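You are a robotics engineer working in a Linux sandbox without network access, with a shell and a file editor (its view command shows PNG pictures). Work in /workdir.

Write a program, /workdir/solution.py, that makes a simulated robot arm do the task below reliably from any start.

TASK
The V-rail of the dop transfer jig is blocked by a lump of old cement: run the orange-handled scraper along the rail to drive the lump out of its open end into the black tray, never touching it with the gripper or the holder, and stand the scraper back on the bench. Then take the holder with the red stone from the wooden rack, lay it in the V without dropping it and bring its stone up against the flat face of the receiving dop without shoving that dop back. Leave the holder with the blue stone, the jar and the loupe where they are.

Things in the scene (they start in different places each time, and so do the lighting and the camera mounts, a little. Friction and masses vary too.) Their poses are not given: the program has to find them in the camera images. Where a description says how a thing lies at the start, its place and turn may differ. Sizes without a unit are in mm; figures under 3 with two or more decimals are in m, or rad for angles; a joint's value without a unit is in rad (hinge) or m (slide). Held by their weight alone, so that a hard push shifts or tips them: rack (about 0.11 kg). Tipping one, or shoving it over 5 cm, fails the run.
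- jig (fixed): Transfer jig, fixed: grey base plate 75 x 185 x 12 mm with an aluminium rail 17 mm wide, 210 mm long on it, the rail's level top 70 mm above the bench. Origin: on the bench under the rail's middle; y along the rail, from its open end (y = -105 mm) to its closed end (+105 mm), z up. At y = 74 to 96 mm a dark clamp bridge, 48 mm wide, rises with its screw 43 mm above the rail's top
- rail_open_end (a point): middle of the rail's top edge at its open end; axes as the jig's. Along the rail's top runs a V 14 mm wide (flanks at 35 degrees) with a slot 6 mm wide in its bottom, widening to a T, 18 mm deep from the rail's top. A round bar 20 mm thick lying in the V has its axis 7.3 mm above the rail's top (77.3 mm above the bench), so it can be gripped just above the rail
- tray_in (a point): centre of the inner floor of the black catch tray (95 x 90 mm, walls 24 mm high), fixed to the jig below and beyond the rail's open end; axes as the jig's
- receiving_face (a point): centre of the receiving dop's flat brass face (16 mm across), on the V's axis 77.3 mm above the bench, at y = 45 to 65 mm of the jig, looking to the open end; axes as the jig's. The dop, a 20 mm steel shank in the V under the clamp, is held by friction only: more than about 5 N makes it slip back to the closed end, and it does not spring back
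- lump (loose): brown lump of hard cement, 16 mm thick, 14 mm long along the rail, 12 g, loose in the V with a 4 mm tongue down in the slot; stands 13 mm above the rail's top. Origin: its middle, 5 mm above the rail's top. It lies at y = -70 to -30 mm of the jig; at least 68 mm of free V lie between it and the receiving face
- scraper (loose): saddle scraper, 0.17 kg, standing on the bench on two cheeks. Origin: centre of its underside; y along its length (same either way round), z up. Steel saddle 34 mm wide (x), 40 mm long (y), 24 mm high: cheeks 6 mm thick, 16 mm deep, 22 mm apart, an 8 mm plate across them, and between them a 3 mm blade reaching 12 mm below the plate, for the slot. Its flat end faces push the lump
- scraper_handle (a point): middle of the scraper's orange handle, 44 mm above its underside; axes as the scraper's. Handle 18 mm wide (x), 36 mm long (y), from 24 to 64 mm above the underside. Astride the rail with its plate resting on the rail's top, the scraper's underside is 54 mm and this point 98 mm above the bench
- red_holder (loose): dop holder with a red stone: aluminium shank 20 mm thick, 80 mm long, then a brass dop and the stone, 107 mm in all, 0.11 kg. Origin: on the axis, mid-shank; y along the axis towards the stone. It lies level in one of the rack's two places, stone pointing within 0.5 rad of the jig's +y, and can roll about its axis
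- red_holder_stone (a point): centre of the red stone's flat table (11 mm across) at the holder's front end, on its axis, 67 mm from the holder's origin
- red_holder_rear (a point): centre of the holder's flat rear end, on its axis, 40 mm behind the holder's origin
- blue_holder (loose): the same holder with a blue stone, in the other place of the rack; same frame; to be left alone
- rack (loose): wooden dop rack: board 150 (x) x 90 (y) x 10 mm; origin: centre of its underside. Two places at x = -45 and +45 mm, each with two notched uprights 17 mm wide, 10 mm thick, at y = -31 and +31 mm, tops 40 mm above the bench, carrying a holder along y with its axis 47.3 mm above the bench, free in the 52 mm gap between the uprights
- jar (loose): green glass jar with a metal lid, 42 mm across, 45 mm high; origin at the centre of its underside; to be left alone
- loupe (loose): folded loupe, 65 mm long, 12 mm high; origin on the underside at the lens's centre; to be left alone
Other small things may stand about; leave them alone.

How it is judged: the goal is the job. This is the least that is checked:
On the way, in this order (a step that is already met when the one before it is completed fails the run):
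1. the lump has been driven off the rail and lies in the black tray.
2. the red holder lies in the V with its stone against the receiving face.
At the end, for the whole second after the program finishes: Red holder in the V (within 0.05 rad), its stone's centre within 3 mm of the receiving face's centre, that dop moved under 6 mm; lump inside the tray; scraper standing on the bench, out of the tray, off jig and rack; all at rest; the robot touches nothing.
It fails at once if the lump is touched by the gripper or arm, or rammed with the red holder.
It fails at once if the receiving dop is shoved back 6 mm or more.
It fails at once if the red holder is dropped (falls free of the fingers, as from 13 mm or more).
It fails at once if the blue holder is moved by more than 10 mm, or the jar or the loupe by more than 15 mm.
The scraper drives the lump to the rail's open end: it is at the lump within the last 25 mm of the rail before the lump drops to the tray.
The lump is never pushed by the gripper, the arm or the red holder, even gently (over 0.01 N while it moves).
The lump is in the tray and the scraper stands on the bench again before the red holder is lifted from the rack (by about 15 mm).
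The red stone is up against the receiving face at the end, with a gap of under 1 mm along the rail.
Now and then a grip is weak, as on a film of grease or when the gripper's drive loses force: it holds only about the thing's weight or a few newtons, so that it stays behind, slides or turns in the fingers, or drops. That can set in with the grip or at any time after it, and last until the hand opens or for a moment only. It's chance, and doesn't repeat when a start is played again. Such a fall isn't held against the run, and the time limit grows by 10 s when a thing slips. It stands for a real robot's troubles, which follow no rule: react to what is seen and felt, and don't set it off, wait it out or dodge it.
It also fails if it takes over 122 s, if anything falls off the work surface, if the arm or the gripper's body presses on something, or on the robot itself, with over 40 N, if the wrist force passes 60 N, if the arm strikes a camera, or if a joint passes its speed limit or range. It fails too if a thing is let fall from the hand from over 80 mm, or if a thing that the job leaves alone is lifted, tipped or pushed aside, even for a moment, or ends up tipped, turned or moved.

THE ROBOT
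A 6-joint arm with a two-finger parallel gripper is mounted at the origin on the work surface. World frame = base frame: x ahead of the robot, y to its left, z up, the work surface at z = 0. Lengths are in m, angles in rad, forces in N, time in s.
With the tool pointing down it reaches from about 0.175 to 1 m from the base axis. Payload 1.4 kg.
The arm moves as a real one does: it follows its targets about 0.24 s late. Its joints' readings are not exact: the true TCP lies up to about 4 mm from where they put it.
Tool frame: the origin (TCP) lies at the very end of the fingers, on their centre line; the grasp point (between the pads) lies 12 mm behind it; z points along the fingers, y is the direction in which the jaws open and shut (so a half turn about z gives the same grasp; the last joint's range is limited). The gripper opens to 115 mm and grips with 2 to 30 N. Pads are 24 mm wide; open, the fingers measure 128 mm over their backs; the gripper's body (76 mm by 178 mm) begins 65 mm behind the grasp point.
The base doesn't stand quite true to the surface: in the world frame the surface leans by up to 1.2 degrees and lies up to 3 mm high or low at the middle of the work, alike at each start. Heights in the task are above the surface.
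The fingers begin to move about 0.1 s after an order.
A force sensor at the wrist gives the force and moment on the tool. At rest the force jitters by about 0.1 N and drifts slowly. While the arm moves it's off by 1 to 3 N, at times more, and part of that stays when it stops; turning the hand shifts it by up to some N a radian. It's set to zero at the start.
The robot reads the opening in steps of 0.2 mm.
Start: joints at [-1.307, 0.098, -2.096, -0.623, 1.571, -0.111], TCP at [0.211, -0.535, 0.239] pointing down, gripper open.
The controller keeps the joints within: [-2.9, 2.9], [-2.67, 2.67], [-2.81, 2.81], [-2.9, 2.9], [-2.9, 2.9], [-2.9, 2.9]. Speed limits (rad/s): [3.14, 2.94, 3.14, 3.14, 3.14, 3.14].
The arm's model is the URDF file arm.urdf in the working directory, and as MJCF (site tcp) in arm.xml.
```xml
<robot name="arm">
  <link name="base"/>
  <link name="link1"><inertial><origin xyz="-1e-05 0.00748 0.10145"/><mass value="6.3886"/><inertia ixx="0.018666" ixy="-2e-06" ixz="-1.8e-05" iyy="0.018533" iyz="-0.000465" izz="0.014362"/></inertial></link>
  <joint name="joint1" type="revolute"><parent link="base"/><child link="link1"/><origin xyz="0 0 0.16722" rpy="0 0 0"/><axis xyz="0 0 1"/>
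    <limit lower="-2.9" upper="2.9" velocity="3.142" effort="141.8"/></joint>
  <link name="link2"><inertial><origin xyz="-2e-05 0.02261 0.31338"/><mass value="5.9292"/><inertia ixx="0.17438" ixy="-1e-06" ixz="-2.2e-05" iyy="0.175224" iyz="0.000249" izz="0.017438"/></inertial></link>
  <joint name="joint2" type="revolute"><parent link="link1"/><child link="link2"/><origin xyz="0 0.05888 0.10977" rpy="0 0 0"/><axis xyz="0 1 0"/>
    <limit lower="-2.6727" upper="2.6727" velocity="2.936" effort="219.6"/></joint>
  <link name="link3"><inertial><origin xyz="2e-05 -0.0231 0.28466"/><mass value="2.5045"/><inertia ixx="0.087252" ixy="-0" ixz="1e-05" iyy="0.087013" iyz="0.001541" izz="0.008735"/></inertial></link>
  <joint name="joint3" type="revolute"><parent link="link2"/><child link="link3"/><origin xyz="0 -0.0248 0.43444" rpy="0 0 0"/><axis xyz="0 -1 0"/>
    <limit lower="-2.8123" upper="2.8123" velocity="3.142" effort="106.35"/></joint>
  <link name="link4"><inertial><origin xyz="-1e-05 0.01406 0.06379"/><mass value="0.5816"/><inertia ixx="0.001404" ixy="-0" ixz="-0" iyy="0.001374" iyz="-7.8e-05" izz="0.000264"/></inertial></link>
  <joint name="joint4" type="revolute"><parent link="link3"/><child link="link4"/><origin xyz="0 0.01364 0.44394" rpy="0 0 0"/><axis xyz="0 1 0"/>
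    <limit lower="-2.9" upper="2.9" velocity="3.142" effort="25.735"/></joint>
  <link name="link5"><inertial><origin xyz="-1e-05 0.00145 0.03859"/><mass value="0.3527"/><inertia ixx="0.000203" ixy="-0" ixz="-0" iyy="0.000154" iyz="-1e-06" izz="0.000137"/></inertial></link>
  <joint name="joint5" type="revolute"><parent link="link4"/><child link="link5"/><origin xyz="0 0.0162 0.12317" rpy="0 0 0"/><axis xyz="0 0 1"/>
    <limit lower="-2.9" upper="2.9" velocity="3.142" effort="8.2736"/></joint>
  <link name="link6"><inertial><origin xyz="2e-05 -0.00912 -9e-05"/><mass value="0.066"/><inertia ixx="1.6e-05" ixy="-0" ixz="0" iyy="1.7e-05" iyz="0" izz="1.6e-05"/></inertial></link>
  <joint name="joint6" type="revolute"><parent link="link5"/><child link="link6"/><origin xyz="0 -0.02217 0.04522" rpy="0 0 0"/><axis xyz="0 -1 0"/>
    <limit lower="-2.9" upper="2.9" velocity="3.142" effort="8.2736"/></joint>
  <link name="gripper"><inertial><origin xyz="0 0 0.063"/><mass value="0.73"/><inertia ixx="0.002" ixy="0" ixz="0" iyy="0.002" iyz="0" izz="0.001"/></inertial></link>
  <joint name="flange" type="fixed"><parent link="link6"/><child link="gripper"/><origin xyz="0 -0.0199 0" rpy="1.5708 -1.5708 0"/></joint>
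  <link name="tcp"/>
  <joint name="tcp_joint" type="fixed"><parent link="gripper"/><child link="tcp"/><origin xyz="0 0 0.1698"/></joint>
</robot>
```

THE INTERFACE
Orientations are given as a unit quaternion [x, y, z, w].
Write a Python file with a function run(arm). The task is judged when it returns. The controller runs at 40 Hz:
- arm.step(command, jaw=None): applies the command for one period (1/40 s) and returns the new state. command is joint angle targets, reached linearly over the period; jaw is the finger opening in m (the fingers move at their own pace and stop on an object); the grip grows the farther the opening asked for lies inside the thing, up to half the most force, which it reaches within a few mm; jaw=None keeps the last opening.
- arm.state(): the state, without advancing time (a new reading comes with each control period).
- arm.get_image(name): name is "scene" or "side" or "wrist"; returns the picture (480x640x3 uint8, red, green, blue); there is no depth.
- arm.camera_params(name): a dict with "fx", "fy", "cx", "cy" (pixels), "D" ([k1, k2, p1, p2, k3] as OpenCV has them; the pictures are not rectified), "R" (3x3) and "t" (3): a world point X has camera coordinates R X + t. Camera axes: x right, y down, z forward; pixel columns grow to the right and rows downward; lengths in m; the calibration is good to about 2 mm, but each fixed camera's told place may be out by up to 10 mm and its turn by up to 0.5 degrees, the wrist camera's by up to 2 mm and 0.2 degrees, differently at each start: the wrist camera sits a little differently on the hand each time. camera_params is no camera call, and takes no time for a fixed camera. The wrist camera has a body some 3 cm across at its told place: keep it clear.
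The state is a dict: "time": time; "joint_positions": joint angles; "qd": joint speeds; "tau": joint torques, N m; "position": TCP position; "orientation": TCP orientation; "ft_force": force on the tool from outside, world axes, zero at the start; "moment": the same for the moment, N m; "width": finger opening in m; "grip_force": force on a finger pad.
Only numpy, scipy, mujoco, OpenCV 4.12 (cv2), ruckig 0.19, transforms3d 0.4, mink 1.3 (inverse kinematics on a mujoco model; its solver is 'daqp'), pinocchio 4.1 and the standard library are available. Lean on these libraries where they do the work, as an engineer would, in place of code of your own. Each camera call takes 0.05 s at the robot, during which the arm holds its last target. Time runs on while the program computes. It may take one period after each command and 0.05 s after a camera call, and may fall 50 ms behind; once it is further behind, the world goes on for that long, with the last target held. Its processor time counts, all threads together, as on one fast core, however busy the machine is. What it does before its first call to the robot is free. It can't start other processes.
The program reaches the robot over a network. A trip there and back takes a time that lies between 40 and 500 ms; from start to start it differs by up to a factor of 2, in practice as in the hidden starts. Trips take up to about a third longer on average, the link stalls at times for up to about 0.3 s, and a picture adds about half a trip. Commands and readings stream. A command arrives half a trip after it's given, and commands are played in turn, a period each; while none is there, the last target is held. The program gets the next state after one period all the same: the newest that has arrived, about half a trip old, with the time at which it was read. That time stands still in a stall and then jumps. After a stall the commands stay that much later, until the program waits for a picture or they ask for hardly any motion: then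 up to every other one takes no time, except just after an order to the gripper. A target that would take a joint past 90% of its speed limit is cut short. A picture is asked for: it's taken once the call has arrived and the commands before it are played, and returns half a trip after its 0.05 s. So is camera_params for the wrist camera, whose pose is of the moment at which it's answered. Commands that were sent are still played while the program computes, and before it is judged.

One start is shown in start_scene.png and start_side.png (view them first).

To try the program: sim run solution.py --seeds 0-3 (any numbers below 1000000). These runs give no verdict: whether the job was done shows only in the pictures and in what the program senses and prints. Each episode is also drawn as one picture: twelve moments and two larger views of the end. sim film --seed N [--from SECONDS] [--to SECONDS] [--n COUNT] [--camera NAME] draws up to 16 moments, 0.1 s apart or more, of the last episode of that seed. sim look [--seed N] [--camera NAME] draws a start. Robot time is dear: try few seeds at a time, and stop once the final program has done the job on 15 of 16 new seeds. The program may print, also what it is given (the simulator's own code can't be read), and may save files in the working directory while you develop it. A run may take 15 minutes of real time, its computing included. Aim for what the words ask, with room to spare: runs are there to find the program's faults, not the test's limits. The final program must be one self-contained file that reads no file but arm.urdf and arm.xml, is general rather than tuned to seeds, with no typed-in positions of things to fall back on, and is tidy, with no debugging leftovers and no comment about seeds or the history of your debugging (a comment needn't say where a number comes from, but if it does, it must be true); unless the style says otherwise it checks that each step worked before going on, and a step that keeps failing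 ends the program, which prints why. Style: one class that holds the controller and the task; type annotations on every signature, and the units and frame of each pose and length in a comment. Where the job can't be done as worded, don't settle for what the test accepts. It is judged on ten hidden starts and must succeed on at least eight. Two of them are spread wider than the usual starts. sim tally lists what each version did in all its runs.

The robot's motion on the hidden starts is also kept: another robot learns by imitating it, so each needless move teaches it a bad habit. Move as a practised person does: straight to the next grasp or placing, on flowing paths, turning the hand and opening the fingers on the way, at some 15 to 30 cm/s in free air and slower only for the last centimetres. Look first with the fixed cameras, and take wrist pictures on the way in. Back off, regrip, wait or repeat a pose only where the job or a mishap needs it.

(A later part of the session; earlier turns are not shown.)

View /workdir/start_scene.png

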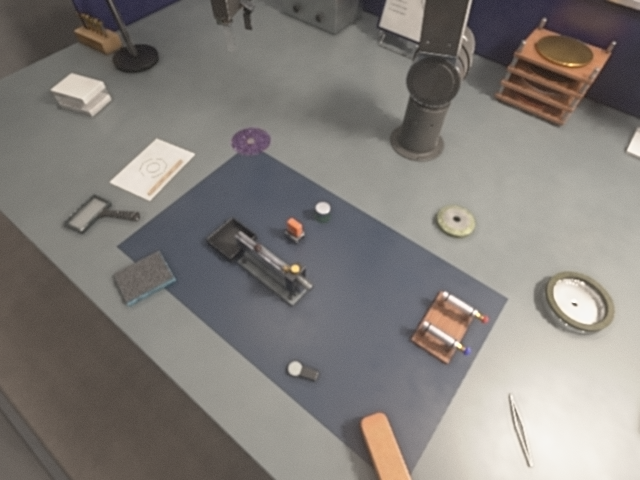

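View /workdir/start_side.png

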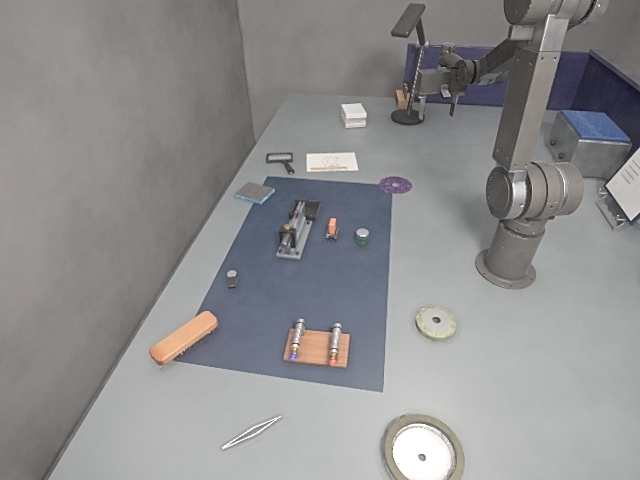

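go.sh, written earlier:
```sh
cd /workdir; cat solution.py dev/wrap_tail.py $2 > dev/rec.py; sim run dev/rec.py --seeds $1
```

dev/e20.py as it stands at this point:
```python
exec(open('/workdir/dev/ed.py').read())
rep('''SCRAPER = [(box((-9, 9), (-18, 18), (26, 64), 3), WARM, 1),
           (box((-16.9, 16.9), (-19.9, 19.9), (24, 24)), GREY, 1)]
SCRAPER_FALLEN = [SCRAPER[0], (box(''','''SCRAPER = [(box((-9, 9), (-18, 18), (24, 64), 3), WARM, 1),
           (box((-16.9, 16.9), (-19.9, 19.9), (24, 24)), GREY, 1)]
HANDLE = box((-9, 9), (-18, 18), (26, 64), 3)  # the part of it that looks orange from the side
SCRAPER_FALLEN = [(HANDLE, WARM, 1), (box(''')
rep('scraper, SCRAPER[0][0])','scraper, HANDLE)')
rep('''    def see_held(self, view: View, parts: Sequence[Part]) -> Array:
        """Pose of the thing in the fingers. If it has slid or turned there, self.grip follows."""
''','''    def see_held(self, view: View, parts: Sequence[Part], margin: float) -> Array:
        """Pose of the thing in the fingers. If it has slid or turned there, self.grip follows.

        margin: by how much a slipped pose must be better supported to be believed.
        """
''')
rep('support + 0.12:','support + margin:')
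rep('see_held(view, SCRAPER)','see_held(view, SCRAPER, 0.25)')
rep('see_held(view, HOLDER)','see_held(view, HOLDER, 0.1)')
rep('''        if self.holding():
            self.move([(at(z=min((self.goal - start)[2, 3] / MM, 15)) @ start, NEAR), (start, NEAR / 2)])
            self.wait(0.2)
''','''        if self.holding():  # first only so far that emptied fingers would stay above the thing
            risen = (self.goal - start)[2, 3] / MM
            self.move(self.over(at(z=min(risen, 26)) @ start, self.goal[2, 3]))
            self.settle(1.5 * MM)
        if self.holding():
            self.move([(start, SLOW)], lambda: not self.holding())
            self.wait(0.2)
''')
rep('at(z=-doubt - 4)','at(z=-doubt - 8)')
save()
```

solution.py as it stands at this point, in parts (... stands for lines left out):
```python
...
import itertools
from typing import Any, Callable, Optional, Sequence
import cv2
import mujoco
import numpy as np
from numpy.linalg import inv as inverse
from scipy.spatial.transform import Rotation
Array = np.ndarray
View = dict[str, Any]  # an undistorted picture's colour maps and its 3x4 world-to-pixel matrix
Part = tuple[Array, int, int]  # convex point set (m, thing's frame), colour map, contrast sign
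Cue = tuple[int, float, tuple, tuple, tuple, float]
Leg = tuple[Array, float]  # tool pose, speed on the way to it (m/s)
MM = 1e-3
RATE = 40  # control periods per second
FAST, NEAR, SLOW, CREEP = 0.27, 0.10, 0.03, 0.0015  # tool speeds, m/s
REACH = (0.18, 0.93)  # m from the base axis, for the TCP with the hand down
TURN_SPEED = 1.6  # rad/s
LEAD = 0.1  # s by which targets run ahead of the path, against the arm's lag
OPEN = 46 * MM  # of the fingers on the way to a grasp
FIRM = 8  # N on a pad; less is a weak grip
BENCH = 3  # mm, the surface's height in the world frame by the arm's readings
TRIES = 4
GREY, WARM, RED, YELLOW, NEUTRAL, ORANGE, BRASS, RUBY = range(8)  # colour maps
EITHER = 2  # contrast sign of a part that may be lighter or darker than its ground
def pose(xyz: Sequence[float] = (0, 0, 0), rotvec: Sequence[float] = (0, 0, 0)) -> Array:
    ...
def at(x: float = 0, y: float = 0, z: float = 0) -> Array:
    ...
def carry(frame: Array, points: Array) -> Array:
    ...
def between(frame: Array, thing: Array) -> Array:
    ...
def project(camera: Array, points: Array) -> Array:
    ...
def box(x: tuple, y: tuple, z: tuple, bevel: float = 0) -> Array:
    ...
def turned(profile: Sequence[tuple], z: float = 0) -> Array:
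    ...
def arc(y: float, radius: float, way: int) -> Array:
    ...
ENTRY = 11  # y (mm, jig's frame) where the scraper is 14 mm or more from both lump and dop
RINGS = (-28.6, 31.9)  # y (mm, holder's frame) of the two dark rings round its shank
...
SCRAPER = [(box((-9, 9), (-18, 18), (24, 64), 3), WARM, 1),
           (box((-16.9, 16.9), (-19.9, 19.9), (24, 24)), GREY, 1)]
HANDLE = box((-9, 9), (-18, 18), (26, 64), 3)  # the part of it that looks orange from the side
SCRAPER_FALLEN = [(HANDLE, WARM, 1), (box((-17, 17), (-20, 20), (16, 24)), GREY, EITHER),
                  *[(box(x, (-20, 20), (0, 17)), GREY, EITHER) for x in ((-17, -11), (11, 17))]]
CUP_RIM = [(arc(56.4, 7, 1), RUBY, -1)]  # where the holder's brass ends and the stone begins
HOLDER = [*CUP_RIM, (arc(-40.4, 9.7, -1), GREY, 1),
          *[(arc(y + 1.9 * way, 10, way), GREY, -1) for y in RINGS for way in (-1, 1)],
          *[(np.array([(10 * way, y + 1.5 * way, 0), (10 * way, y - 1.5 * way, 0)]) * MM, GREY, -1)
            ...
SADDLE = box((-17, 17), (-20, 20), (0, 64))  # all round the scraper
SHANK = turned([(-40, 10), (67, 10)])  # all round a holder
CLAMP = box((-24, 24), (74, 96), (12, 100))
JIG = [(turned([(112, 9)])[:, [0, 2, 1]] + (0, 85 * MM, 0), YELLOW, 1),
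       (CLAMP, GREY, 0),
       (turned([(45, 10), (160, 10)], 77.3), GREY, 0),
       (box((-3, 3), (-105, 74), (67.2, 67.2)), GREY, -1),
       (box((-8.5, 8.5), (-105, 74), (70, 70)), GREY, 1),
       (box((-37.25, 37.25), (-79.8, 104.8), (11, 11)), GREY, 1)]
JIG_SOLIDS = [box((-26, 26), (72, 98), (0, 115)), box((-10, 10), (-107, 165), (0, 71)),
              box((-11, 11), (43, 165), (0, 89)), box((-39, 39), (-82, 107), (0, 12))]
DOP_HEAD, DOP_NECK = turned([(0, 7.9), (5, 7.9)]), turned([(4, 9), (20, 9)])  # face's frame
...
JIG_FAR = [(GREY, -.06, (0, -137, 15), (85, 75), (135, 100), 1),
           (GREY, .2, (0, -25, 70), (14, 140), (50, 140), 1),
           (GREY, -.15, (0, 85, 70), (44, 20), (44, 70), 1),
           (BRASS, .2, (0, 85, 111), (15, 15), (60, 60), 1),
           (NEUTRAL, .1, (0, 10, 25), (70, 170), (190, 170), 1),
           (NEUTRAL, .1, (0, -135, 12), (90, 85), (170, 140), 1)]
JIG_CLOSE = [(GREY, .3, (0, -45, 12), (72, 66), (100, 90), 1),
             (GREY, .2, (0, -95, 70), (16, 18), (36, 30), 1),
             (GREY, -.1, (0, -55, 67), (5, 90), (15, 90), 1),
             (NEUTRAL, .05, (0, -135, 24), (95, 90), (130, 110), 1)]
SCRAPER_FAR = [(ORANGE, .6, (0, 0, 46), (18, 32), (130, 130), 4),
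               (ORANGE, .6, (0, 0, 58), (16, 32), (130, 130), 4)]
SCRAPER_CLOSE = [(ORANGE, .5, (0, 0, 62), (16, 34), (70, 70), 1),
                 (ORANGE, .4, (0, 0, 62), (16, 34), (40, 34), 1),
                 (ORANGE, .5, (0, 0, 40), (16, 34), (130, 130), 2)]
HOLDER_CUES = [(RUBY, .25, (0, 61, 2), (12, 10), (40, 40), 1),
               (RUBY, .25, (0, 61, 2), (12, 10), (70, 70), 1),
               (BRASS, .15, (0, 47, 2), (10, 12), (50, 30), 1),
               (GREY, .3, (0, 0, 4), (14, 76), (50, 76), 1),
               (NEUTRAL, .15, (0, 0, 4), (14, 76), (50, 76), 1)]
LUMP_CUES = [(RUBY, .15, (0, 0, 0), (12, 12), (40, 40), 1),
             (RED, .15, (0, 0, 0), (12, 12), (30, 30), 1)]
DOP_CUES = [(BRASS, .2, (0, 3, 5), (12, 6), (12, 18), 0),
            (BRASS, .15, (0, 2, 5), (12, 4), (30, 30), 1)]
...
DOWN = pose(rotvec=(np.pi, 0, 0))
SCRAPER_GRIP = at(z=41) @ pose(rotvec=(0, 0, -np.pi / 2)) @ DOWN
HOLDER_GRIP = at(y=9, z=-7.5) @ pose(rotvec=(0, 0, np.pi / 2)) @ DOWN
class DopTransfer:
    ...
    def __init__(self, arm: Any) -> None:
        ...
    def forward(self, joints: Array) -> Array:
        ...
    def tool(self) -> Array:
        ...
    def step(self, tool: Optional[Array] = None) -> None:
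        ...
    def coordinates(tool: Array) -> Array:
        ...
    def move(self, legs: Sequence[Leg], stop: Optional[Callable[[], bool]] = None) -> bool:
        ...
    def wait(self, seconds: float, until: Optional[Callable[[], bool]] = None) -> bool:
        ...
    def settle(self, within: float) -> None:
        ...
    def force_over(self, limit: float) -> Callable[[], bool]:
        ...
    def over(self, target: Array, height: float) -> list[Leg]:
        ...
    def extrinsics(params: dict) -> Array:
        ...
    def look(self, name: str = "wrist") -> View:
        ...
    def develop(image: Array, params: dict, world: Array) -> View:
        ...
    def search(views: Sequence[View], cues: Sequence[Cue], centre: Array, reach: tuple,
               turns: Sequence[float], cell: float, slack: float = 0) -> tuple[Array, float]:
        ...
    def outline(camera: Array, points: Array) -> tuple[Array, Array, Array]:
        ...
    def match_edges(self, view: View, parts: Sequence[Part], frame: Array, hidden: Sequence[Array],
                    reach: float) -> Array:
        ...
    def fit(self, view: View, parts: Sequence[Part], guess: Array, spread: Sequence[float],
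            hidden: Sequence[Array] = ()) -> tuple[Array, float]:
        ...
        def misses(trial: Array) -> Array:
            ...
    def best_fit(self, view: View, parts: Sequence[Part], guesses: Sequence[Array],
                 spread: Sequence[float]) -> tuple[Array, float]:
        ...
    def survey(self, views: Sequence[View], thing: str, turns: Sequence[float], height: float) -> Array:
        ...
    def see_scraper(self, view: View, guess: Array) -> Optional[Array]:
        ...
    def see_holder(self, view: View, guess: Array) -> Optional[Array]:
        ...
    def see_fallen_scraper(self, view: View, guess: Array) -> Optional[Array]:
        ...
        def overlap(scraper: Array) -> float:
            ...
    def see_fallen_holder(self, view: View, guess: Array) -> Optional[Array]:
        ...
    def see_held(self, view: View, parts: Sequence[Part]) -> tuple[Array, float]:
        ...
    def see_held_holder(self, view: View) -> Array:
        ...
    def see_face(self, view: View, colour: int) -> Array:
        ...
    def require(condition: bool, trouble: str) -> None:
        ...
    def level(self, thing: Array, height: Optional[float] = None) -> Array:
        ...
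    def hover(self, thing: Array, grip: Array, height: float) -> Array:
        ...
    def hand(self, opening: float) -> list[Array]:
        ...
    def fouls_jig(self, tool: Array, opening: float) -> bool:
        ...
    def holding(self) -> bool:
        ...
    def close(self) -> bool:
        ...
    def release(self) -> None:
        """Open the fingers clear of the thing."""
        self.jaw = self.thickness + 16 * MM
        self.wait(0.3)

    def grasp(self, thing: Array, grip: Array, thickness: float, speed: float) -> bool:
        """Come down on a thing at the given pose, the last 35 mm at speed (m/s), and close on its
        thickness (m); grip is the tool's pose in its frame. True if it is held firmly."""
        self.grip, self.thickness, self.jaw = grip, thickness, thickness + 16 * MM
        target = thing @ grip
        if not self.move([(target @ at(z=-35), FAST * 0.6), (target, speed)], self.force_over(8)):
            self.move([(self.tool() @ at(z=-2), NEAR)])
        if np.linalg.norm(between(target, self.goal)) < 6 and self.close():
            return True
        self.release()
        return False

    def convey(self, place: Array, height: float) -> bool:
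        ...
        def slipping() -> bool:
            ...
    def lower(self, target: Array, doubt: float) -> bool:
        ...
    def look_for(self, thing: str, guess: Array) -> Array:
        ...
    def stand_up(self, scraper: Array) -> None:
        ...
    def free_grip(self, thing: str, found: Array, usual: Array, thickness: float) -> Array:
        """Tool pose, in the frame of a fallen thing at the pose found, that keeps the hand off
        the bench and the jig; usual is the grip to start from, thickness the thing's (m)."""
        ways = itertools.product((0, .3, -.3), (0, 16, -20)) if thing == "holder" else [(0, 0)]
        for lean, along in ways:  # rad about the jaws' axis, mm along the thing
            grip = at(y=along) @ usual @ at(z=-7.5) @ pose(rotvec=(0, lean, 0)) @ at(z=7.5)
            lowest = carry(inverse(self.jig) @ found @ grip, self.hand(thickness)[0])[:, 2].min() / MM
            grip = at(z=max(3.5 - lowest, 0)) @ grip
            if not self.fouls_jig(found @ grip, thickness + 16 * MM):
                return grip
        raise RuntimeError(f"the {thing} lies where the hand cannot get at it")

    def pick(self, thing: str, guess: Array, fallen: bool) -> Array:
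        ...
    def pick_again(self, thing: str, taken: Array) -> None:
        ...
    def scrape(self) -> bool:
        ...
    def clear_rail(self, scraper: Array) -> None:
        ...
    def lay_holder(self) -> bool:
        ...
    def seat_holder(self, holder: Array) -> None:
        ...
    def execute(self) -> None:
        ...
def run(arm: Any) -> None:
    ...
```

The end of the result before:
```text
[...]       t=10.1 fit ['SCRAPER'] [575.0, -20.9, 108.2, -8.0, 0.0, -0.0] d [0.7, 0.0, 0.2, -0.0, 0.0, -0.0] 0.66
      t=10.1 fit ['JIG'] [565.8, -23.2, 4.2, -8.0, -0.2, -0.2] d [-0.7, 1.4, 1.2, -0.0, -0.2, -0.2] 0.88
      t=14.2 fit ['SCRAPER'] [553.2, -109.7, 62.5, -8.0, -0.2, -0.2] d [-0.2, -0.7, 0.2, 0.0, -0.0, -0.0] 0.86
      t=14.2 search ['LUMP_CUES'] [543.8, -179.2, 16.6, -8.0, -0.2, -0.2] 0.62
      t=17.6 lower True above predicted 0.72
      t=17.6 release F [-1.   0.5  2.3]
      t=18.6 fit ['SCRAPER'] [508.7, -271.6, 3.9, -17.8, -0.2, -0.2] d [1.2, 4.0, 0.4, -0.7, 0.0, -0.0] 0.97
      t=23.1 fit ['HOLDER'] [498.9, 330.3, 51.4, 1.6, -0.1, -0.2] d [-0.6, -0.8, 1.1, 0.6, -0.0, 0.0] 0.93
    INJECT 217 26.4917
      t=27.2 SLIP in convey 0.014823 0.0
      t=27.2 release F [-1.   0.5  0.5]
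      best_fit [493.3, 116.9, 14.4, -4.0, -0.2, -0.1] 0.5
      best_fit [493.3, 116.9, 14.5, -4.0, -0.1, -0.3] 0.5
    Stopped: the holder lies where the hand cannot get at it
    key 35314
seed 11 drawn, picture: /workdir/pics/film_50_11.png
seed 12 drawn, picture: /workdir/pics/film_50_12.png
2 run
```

```bash
cd /workdir && cat > dev/e22.py <<'E'
exec(open('/workdir/dev/ed.py').read())
cut('        ways = itertools.product((0, .3','                return grip','''        opening = thickness + CLEAR
        fingers = np.vstack(self.hand(opening)[:2])
        ways = itertools.product((0, .3, -.3), (0, .12, -.12), (0, 16, -20))
        for lean, roll, along in ways if thing == "holder" else [(0, 0, 0)]:  # rad, rad, mm
            grip = at(y=along) @ pose(rotvec=(lean, roll, 0)) @ usual
            lowest = carry(inverse(self.jig) @ found @ grip, fingers)[:, 2].min() / MM
            grip = grip @ at(z=-max(3 - lowest, 0))
            if not self.fouls_jig(found @ grip, opening):
''')
rep('thickness + 16 * MM','thickness + CLEAR')
rep('FIRM = 8 ','CLEAR = 16 * MM  # opening beyond a thing\'s thickness, coming down on it or letting it go\nFIRM = 8 ')
save()
E
python dev/e22.py; bash dev/go.sh 12 dev/drop2.py | tail -16;  bash dev/go.sh 6,7 dev/drop.py
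```

```text
      t=32.8 release F [-0.8  1.4 -1.1]
      best_fit [514.0, 130.9, 14.4, -13.0, -0.2, -0.1] 0.51
      best_fit [513.9, 130.6, 13.3, -13.2, 0.0, -1.6] 0.53
      t=45.2 fit ['HOLDER'] [562.1, -48.7, 103.4, -8.0, -0.2, -0.1] d [0.1, -0.1, 1.0, -0.0, -0.0, 0.0] 0.78
      held [0.1, -0.1, 1.0, -0.0, -0.0, 0.0] [0.78, 0.77, 0.76, 0.2, 0.34, 0.12, 0.27] 
      t=45.2 fit ['JIG'] [564.9, -23.1, 5.2, -8.0, -0.2, -0.2] d [-0.9, -0.0, -0.0, 0.0, 0.0, -0.0] 1.0
      t=45.2 fit [] [572.4, 30.6, 82.4, -8.0, -0.2, -0.2] d [0.1, -0.9, 0.0, 0.0, -0.0, -0.0] 0.43
      t=47.7 lower True above predicted 0.32
      t=49.3 release F [-0.8 -4.8 -0.9]
      t=50.2 fit [] [572.1, 29.7, 82.4, -8.0, -0.2, -0.2] d [-0.1, -1.8, 0.0, 0.0, 0.0, 0.0] 0.59
      t=50.2 fit ['HOLDER'] [563.3, -36.6, 82.5, -8.0, -0.1, -0.2] d [-0.4, 0.0, -0.0, 0.0, 0.0, -0.0] 0.68
      t=50.2 fit ['CUP_RIM'] [562.8, -36.6, 82.6, -8.0, -0.2, -0.2] d [-0.0, 0.0, -0.0, 0.0, 0.0, -0.0] 1.0
    gap -0.039423288350434404 [-5.11693457e-02  5.31561746e+01  7.73001591e+01] [ 5.53970599e-01 -6.69662237e+01 -3.17992209e-02]
    key 35314
seed 12 drawn, picture: /workdir/pics/film_51_12.png
1 run
seed 6: ran (56.21 s, 0.92 s of it while the program computed)
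  peaks (forces smoothed over 0.04 s; joint_speed as a share of its limit): {'wrist_N': 11.96, 'joint_speed': 0.62}
  printed:
      t=0.9 search ['JIG_FAR'] [657.6, -37.6, 3.0, -4.0, 0.0, 0.0] 0.57
      t=0.9 search ['JIG_FAR'] [657.8, -34.6, 3.0, -4.0, 0.0, 0.0] 0.56
      t=4.4 fit ['SCRAPER'] [486.9, -192.6, 3.1, 0.5, -0.1, -0.0] d [0.5, 0.5, 0.1, 4.5, -0.1, -0.0] 0.94
    INJECT 108 7.4583
      t=7.9 SLIP in convey 0.020679 0.0
      t=7.9 release F [ 0.1 -0.3  0.5]
      fallen scraper ([538.5, -86.9, 20.1, 96.6, 84.5, -89.6], 0.4974346859380603)
      t=21.8 lower True above predicted 4.94
      t=21.8 release F [-0.9 -0.4  2.9]
      t=25.7 fit ['SCRAPER'] [485.2, -191.1, 3.4, -88.8, -0.1, -0.0] d [-1.5, -0.2, 0.3, 0.7, -0.1, -0.0] 0.77
      t=31.2 fit ['SCRAPER'] [658.4, -23.0, 108.1, -4.0, 0.0, -0.0] d [-0.2, 0.6, 0.1, -0.0, -0.0, -0.0] 0.96
      t=31.2 fit ['JIG'] [656.5, -26.5, 4.1, -2.8, 0.0, -0.2] d [1.4, 2.0, 1.1, -0.8, 0.0, -0.2] 0.87
      t=35.1 fit ['SCRAPER'] [652.1, -113.4, 62.4, -2.8, 0.0, -0.2] d [-0.2, 0.4, 0.1, -0.0, 0.0, -0.0] 0.94
      t=35.1 search ['LUMP_CUES'] [647.9, -200.3, 16.6, -2.8, 0.0, -0.2] 0.66
      t=38.1 lower True above predicted 1.25
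      t=38.1 release F [-0.6  0.5  1.7]
      t=38.9 fit ['SCRAPER'] [487.8, -192.5, 3.2, -0.2, -0.0, -0.2] d [-0.5, 0.1, 0.1, -0.6, -0.0, -0.0] 0.79
      t=42.8 fit ['HOLDER'] [452.9, 311.7, 52.6, -7.2, 0.0, -0.1] d [0.9, -0.8, 2.3, 1.8, -0.0, 0.0] 0.95
      t=48.6 fit ['HOLDER'] [655.4, -52.5, 103.6, -2.8, 0.0, -0.1] d [0.1, -0.3, 0.5, -0.0, 0.0, 0.0] 0.73
      held [0.1, -0.3, 0.5, -0.0, 0.0, 0.0] [0.73, 0.73, 0.71, 0.37, 0.38, 0.04, 0.32] 
      t=48.6 fit ['JIG'] [656.6, -26.5, 6.0, -2.9, 0.0, -0.2] d [0.1, -0.0, -0.0, -0.1, -0.0, -0.0] 0.98
      t=48.6 fit [] [660.3, 36.7, 83.1, -2.9, 0.0, -0.2] d [-0.1, -0.9, 0.0, 0.0, 0.0, -0.0] 0.52
      t=51.4 lower True above predicted -0.14
      t=53.0 release F [-0.6 -2.3 -1.7]
      t=53.7 fit [] [660.3, 36.3, 83.1, -2.9, 0.0, -0.2] d [-0.0, -1.3, 0.0, 0.0, 0.0, 0.0] 0.57
      t=53.7 search ['HOLDER_CUES'] [655.9, -30.5, 83.3, -2.9, 0.0, -0.2] 0.6
      t=53.7 fit ['HOLDER'] [656.3, -30.3, 83.0, -2.9, 0.0, -0.2] d [0.4, 0.3, -0.3, -0.0, 0.0, -0.0] 0.62
      t=53.7 fit ['CUP_RIM'] [656.9, -30.3, 83.3, -2.9, 0.0, -0.2] d [0.0, 0.0, -0.0, -0.0, 0.0, -0.0] 1.0
    gap -0.29336705997340573 [ 0.45751448 62.71057892 77.30018903] [ -0.62585274 -66.71338659  -0.30842531]
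    key 49039
seed 7: ran (49.08 s, 0.92 s of it while the program computed)
  peaks (forces smoothed over 0.04 s; joint_speed as a share of its limit): {'wrist_N': 20.38, 'joint_speed': 0.34}
  printed:
      t=1.5 search ['JIG_FAR'] [543.0, -8.7, 3.0, -12.0, 0.0, 0.0] 0.57
      t=1.5 search ['JIG_FAR'] [543.4, -5.8, 3.0, -8.0, 0.0, 0.0] 0.58
      t=4.9 fit ['SCRAPER'] [496.0, -334.9, 2.9, -17.7, -0.1, -0.0] d [0.3, 1.3, -0.1, 0.3, -0.1, -0.0] 0.99
    INJECT 90 8.0333
      t=8.7 SLIP in convey 0.020679 0.0
      t=8.7 release F [ 0.  -0.1 -0.9]
      fallen scraper ([492.0, -225.3, 2.2, 158.0, 0.3, -0.1], 0.9948479389989531)
      t=21.1 fit ['SCRAPER'] [546.0, 5.1, 107.7, -8.0, 0.0, 0.0] d [1.1, 0.2, -0.3, 0.0, 0.0, 0.0] 0.82
      t=21.1 fit ['JIG'] [547.3, -2.4, 3.4, -6.7, 0.3, -0.0] d [0.4, 0.7, 0.4, -0.7, 0.3, -0.0] 0.8
      t=25.4 fit ['SCRAPER'] [537.2, -89.2, 61.7, -6.7, 0.2, -0.1] d [-0.2, -0.3, -0.1, -0.0, 0.0, -0.0] 0.98
      t=25.4 search ['LUMP_CUES'] [529.9, -149.9, 15.5, -6.7, 0.3, -0.0] 0.65
      t=29.6 lower True above predicted -0.34
      t=29.6 release F [-0.7  0.2  1.7]
      t=30.8 fit ['SCRAPER'] [496.4, -335.8, 2.8, -17.7, 0.2, -0.1] d [0.7, 2.2, -0.1, -0.0, -0.1, -0.0] 0.9
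      t=35.7 fit ['HOLDER'] [415.6, 349.8, 52.4, 23.6, 0.2, 0.1] d [1.2, -0.8, 2.1, 0.5, -0.0, 0.0] 0.81
      t=41.7 fit ['HOLDER'] [544.8, -28.2, 101.7, -6.7, 0.3, -0.1] d [0.2, -0.0, 0.1, -0.0, 0.0, -0.0] 0.78
      held [0.2, -0.0, 0.1, -0.0, 0.0, -0.0] [0.78, 0.79, 0.79, 0.37, 0.36, 0.03, 0.32] 
      t=41.7 fit ['JIG'] [547.8, -2.5, 4.5, -6.7, 0.2, -0.1] d [0.6, -0.0, -0.0, 0.1, -0.0, -0.0] 0.98
      t=41.7 fit [] [553.4, 46.5, 81.8, -6.7, 0.2, -0.1] d [-0.0, -1.3, 0.0, -0.0, 0.0, 0.0] 0.49
      t=44.0 lower True above predicted 0.82
      t=45.5 release F [-0.6 -0.9 -1.6]
      t=46.4 fit [] [553.8, 46.2, 81.8, -6.7, 0.2, -0.1] d [-0.0, -2.1, 0.0, 0.0, 0.0, 0.0] 0.63
      t=46.4 fit ['HOLDER'] [545.7, -20.1, 82.4, -6.7, 0.2, -0.1] d [-0.4, 0.2, 0.5, -0.0, 0.0, 0.0] 0.67
      t=46.4 fit ['CUP_RIM'] [546.0, -20.2, 81.9, -6.7, 0.2, -0.1] d [0.0, -0.1, -0.0, -0.0, -0.0, -0.0] 1.0
    gap -0.15741594126107827 [-3.49903792e-02  4.89310314e+01  7.73002391e+01] [ -0.37062587 -66.76894175   0.5399512 ]
    key 75570
seed 6 drawn, picture: /workdir/pics/film_53_6.png
seed 7 drawn, picture: /workdir/pics/film_53_7.png
2 run
```

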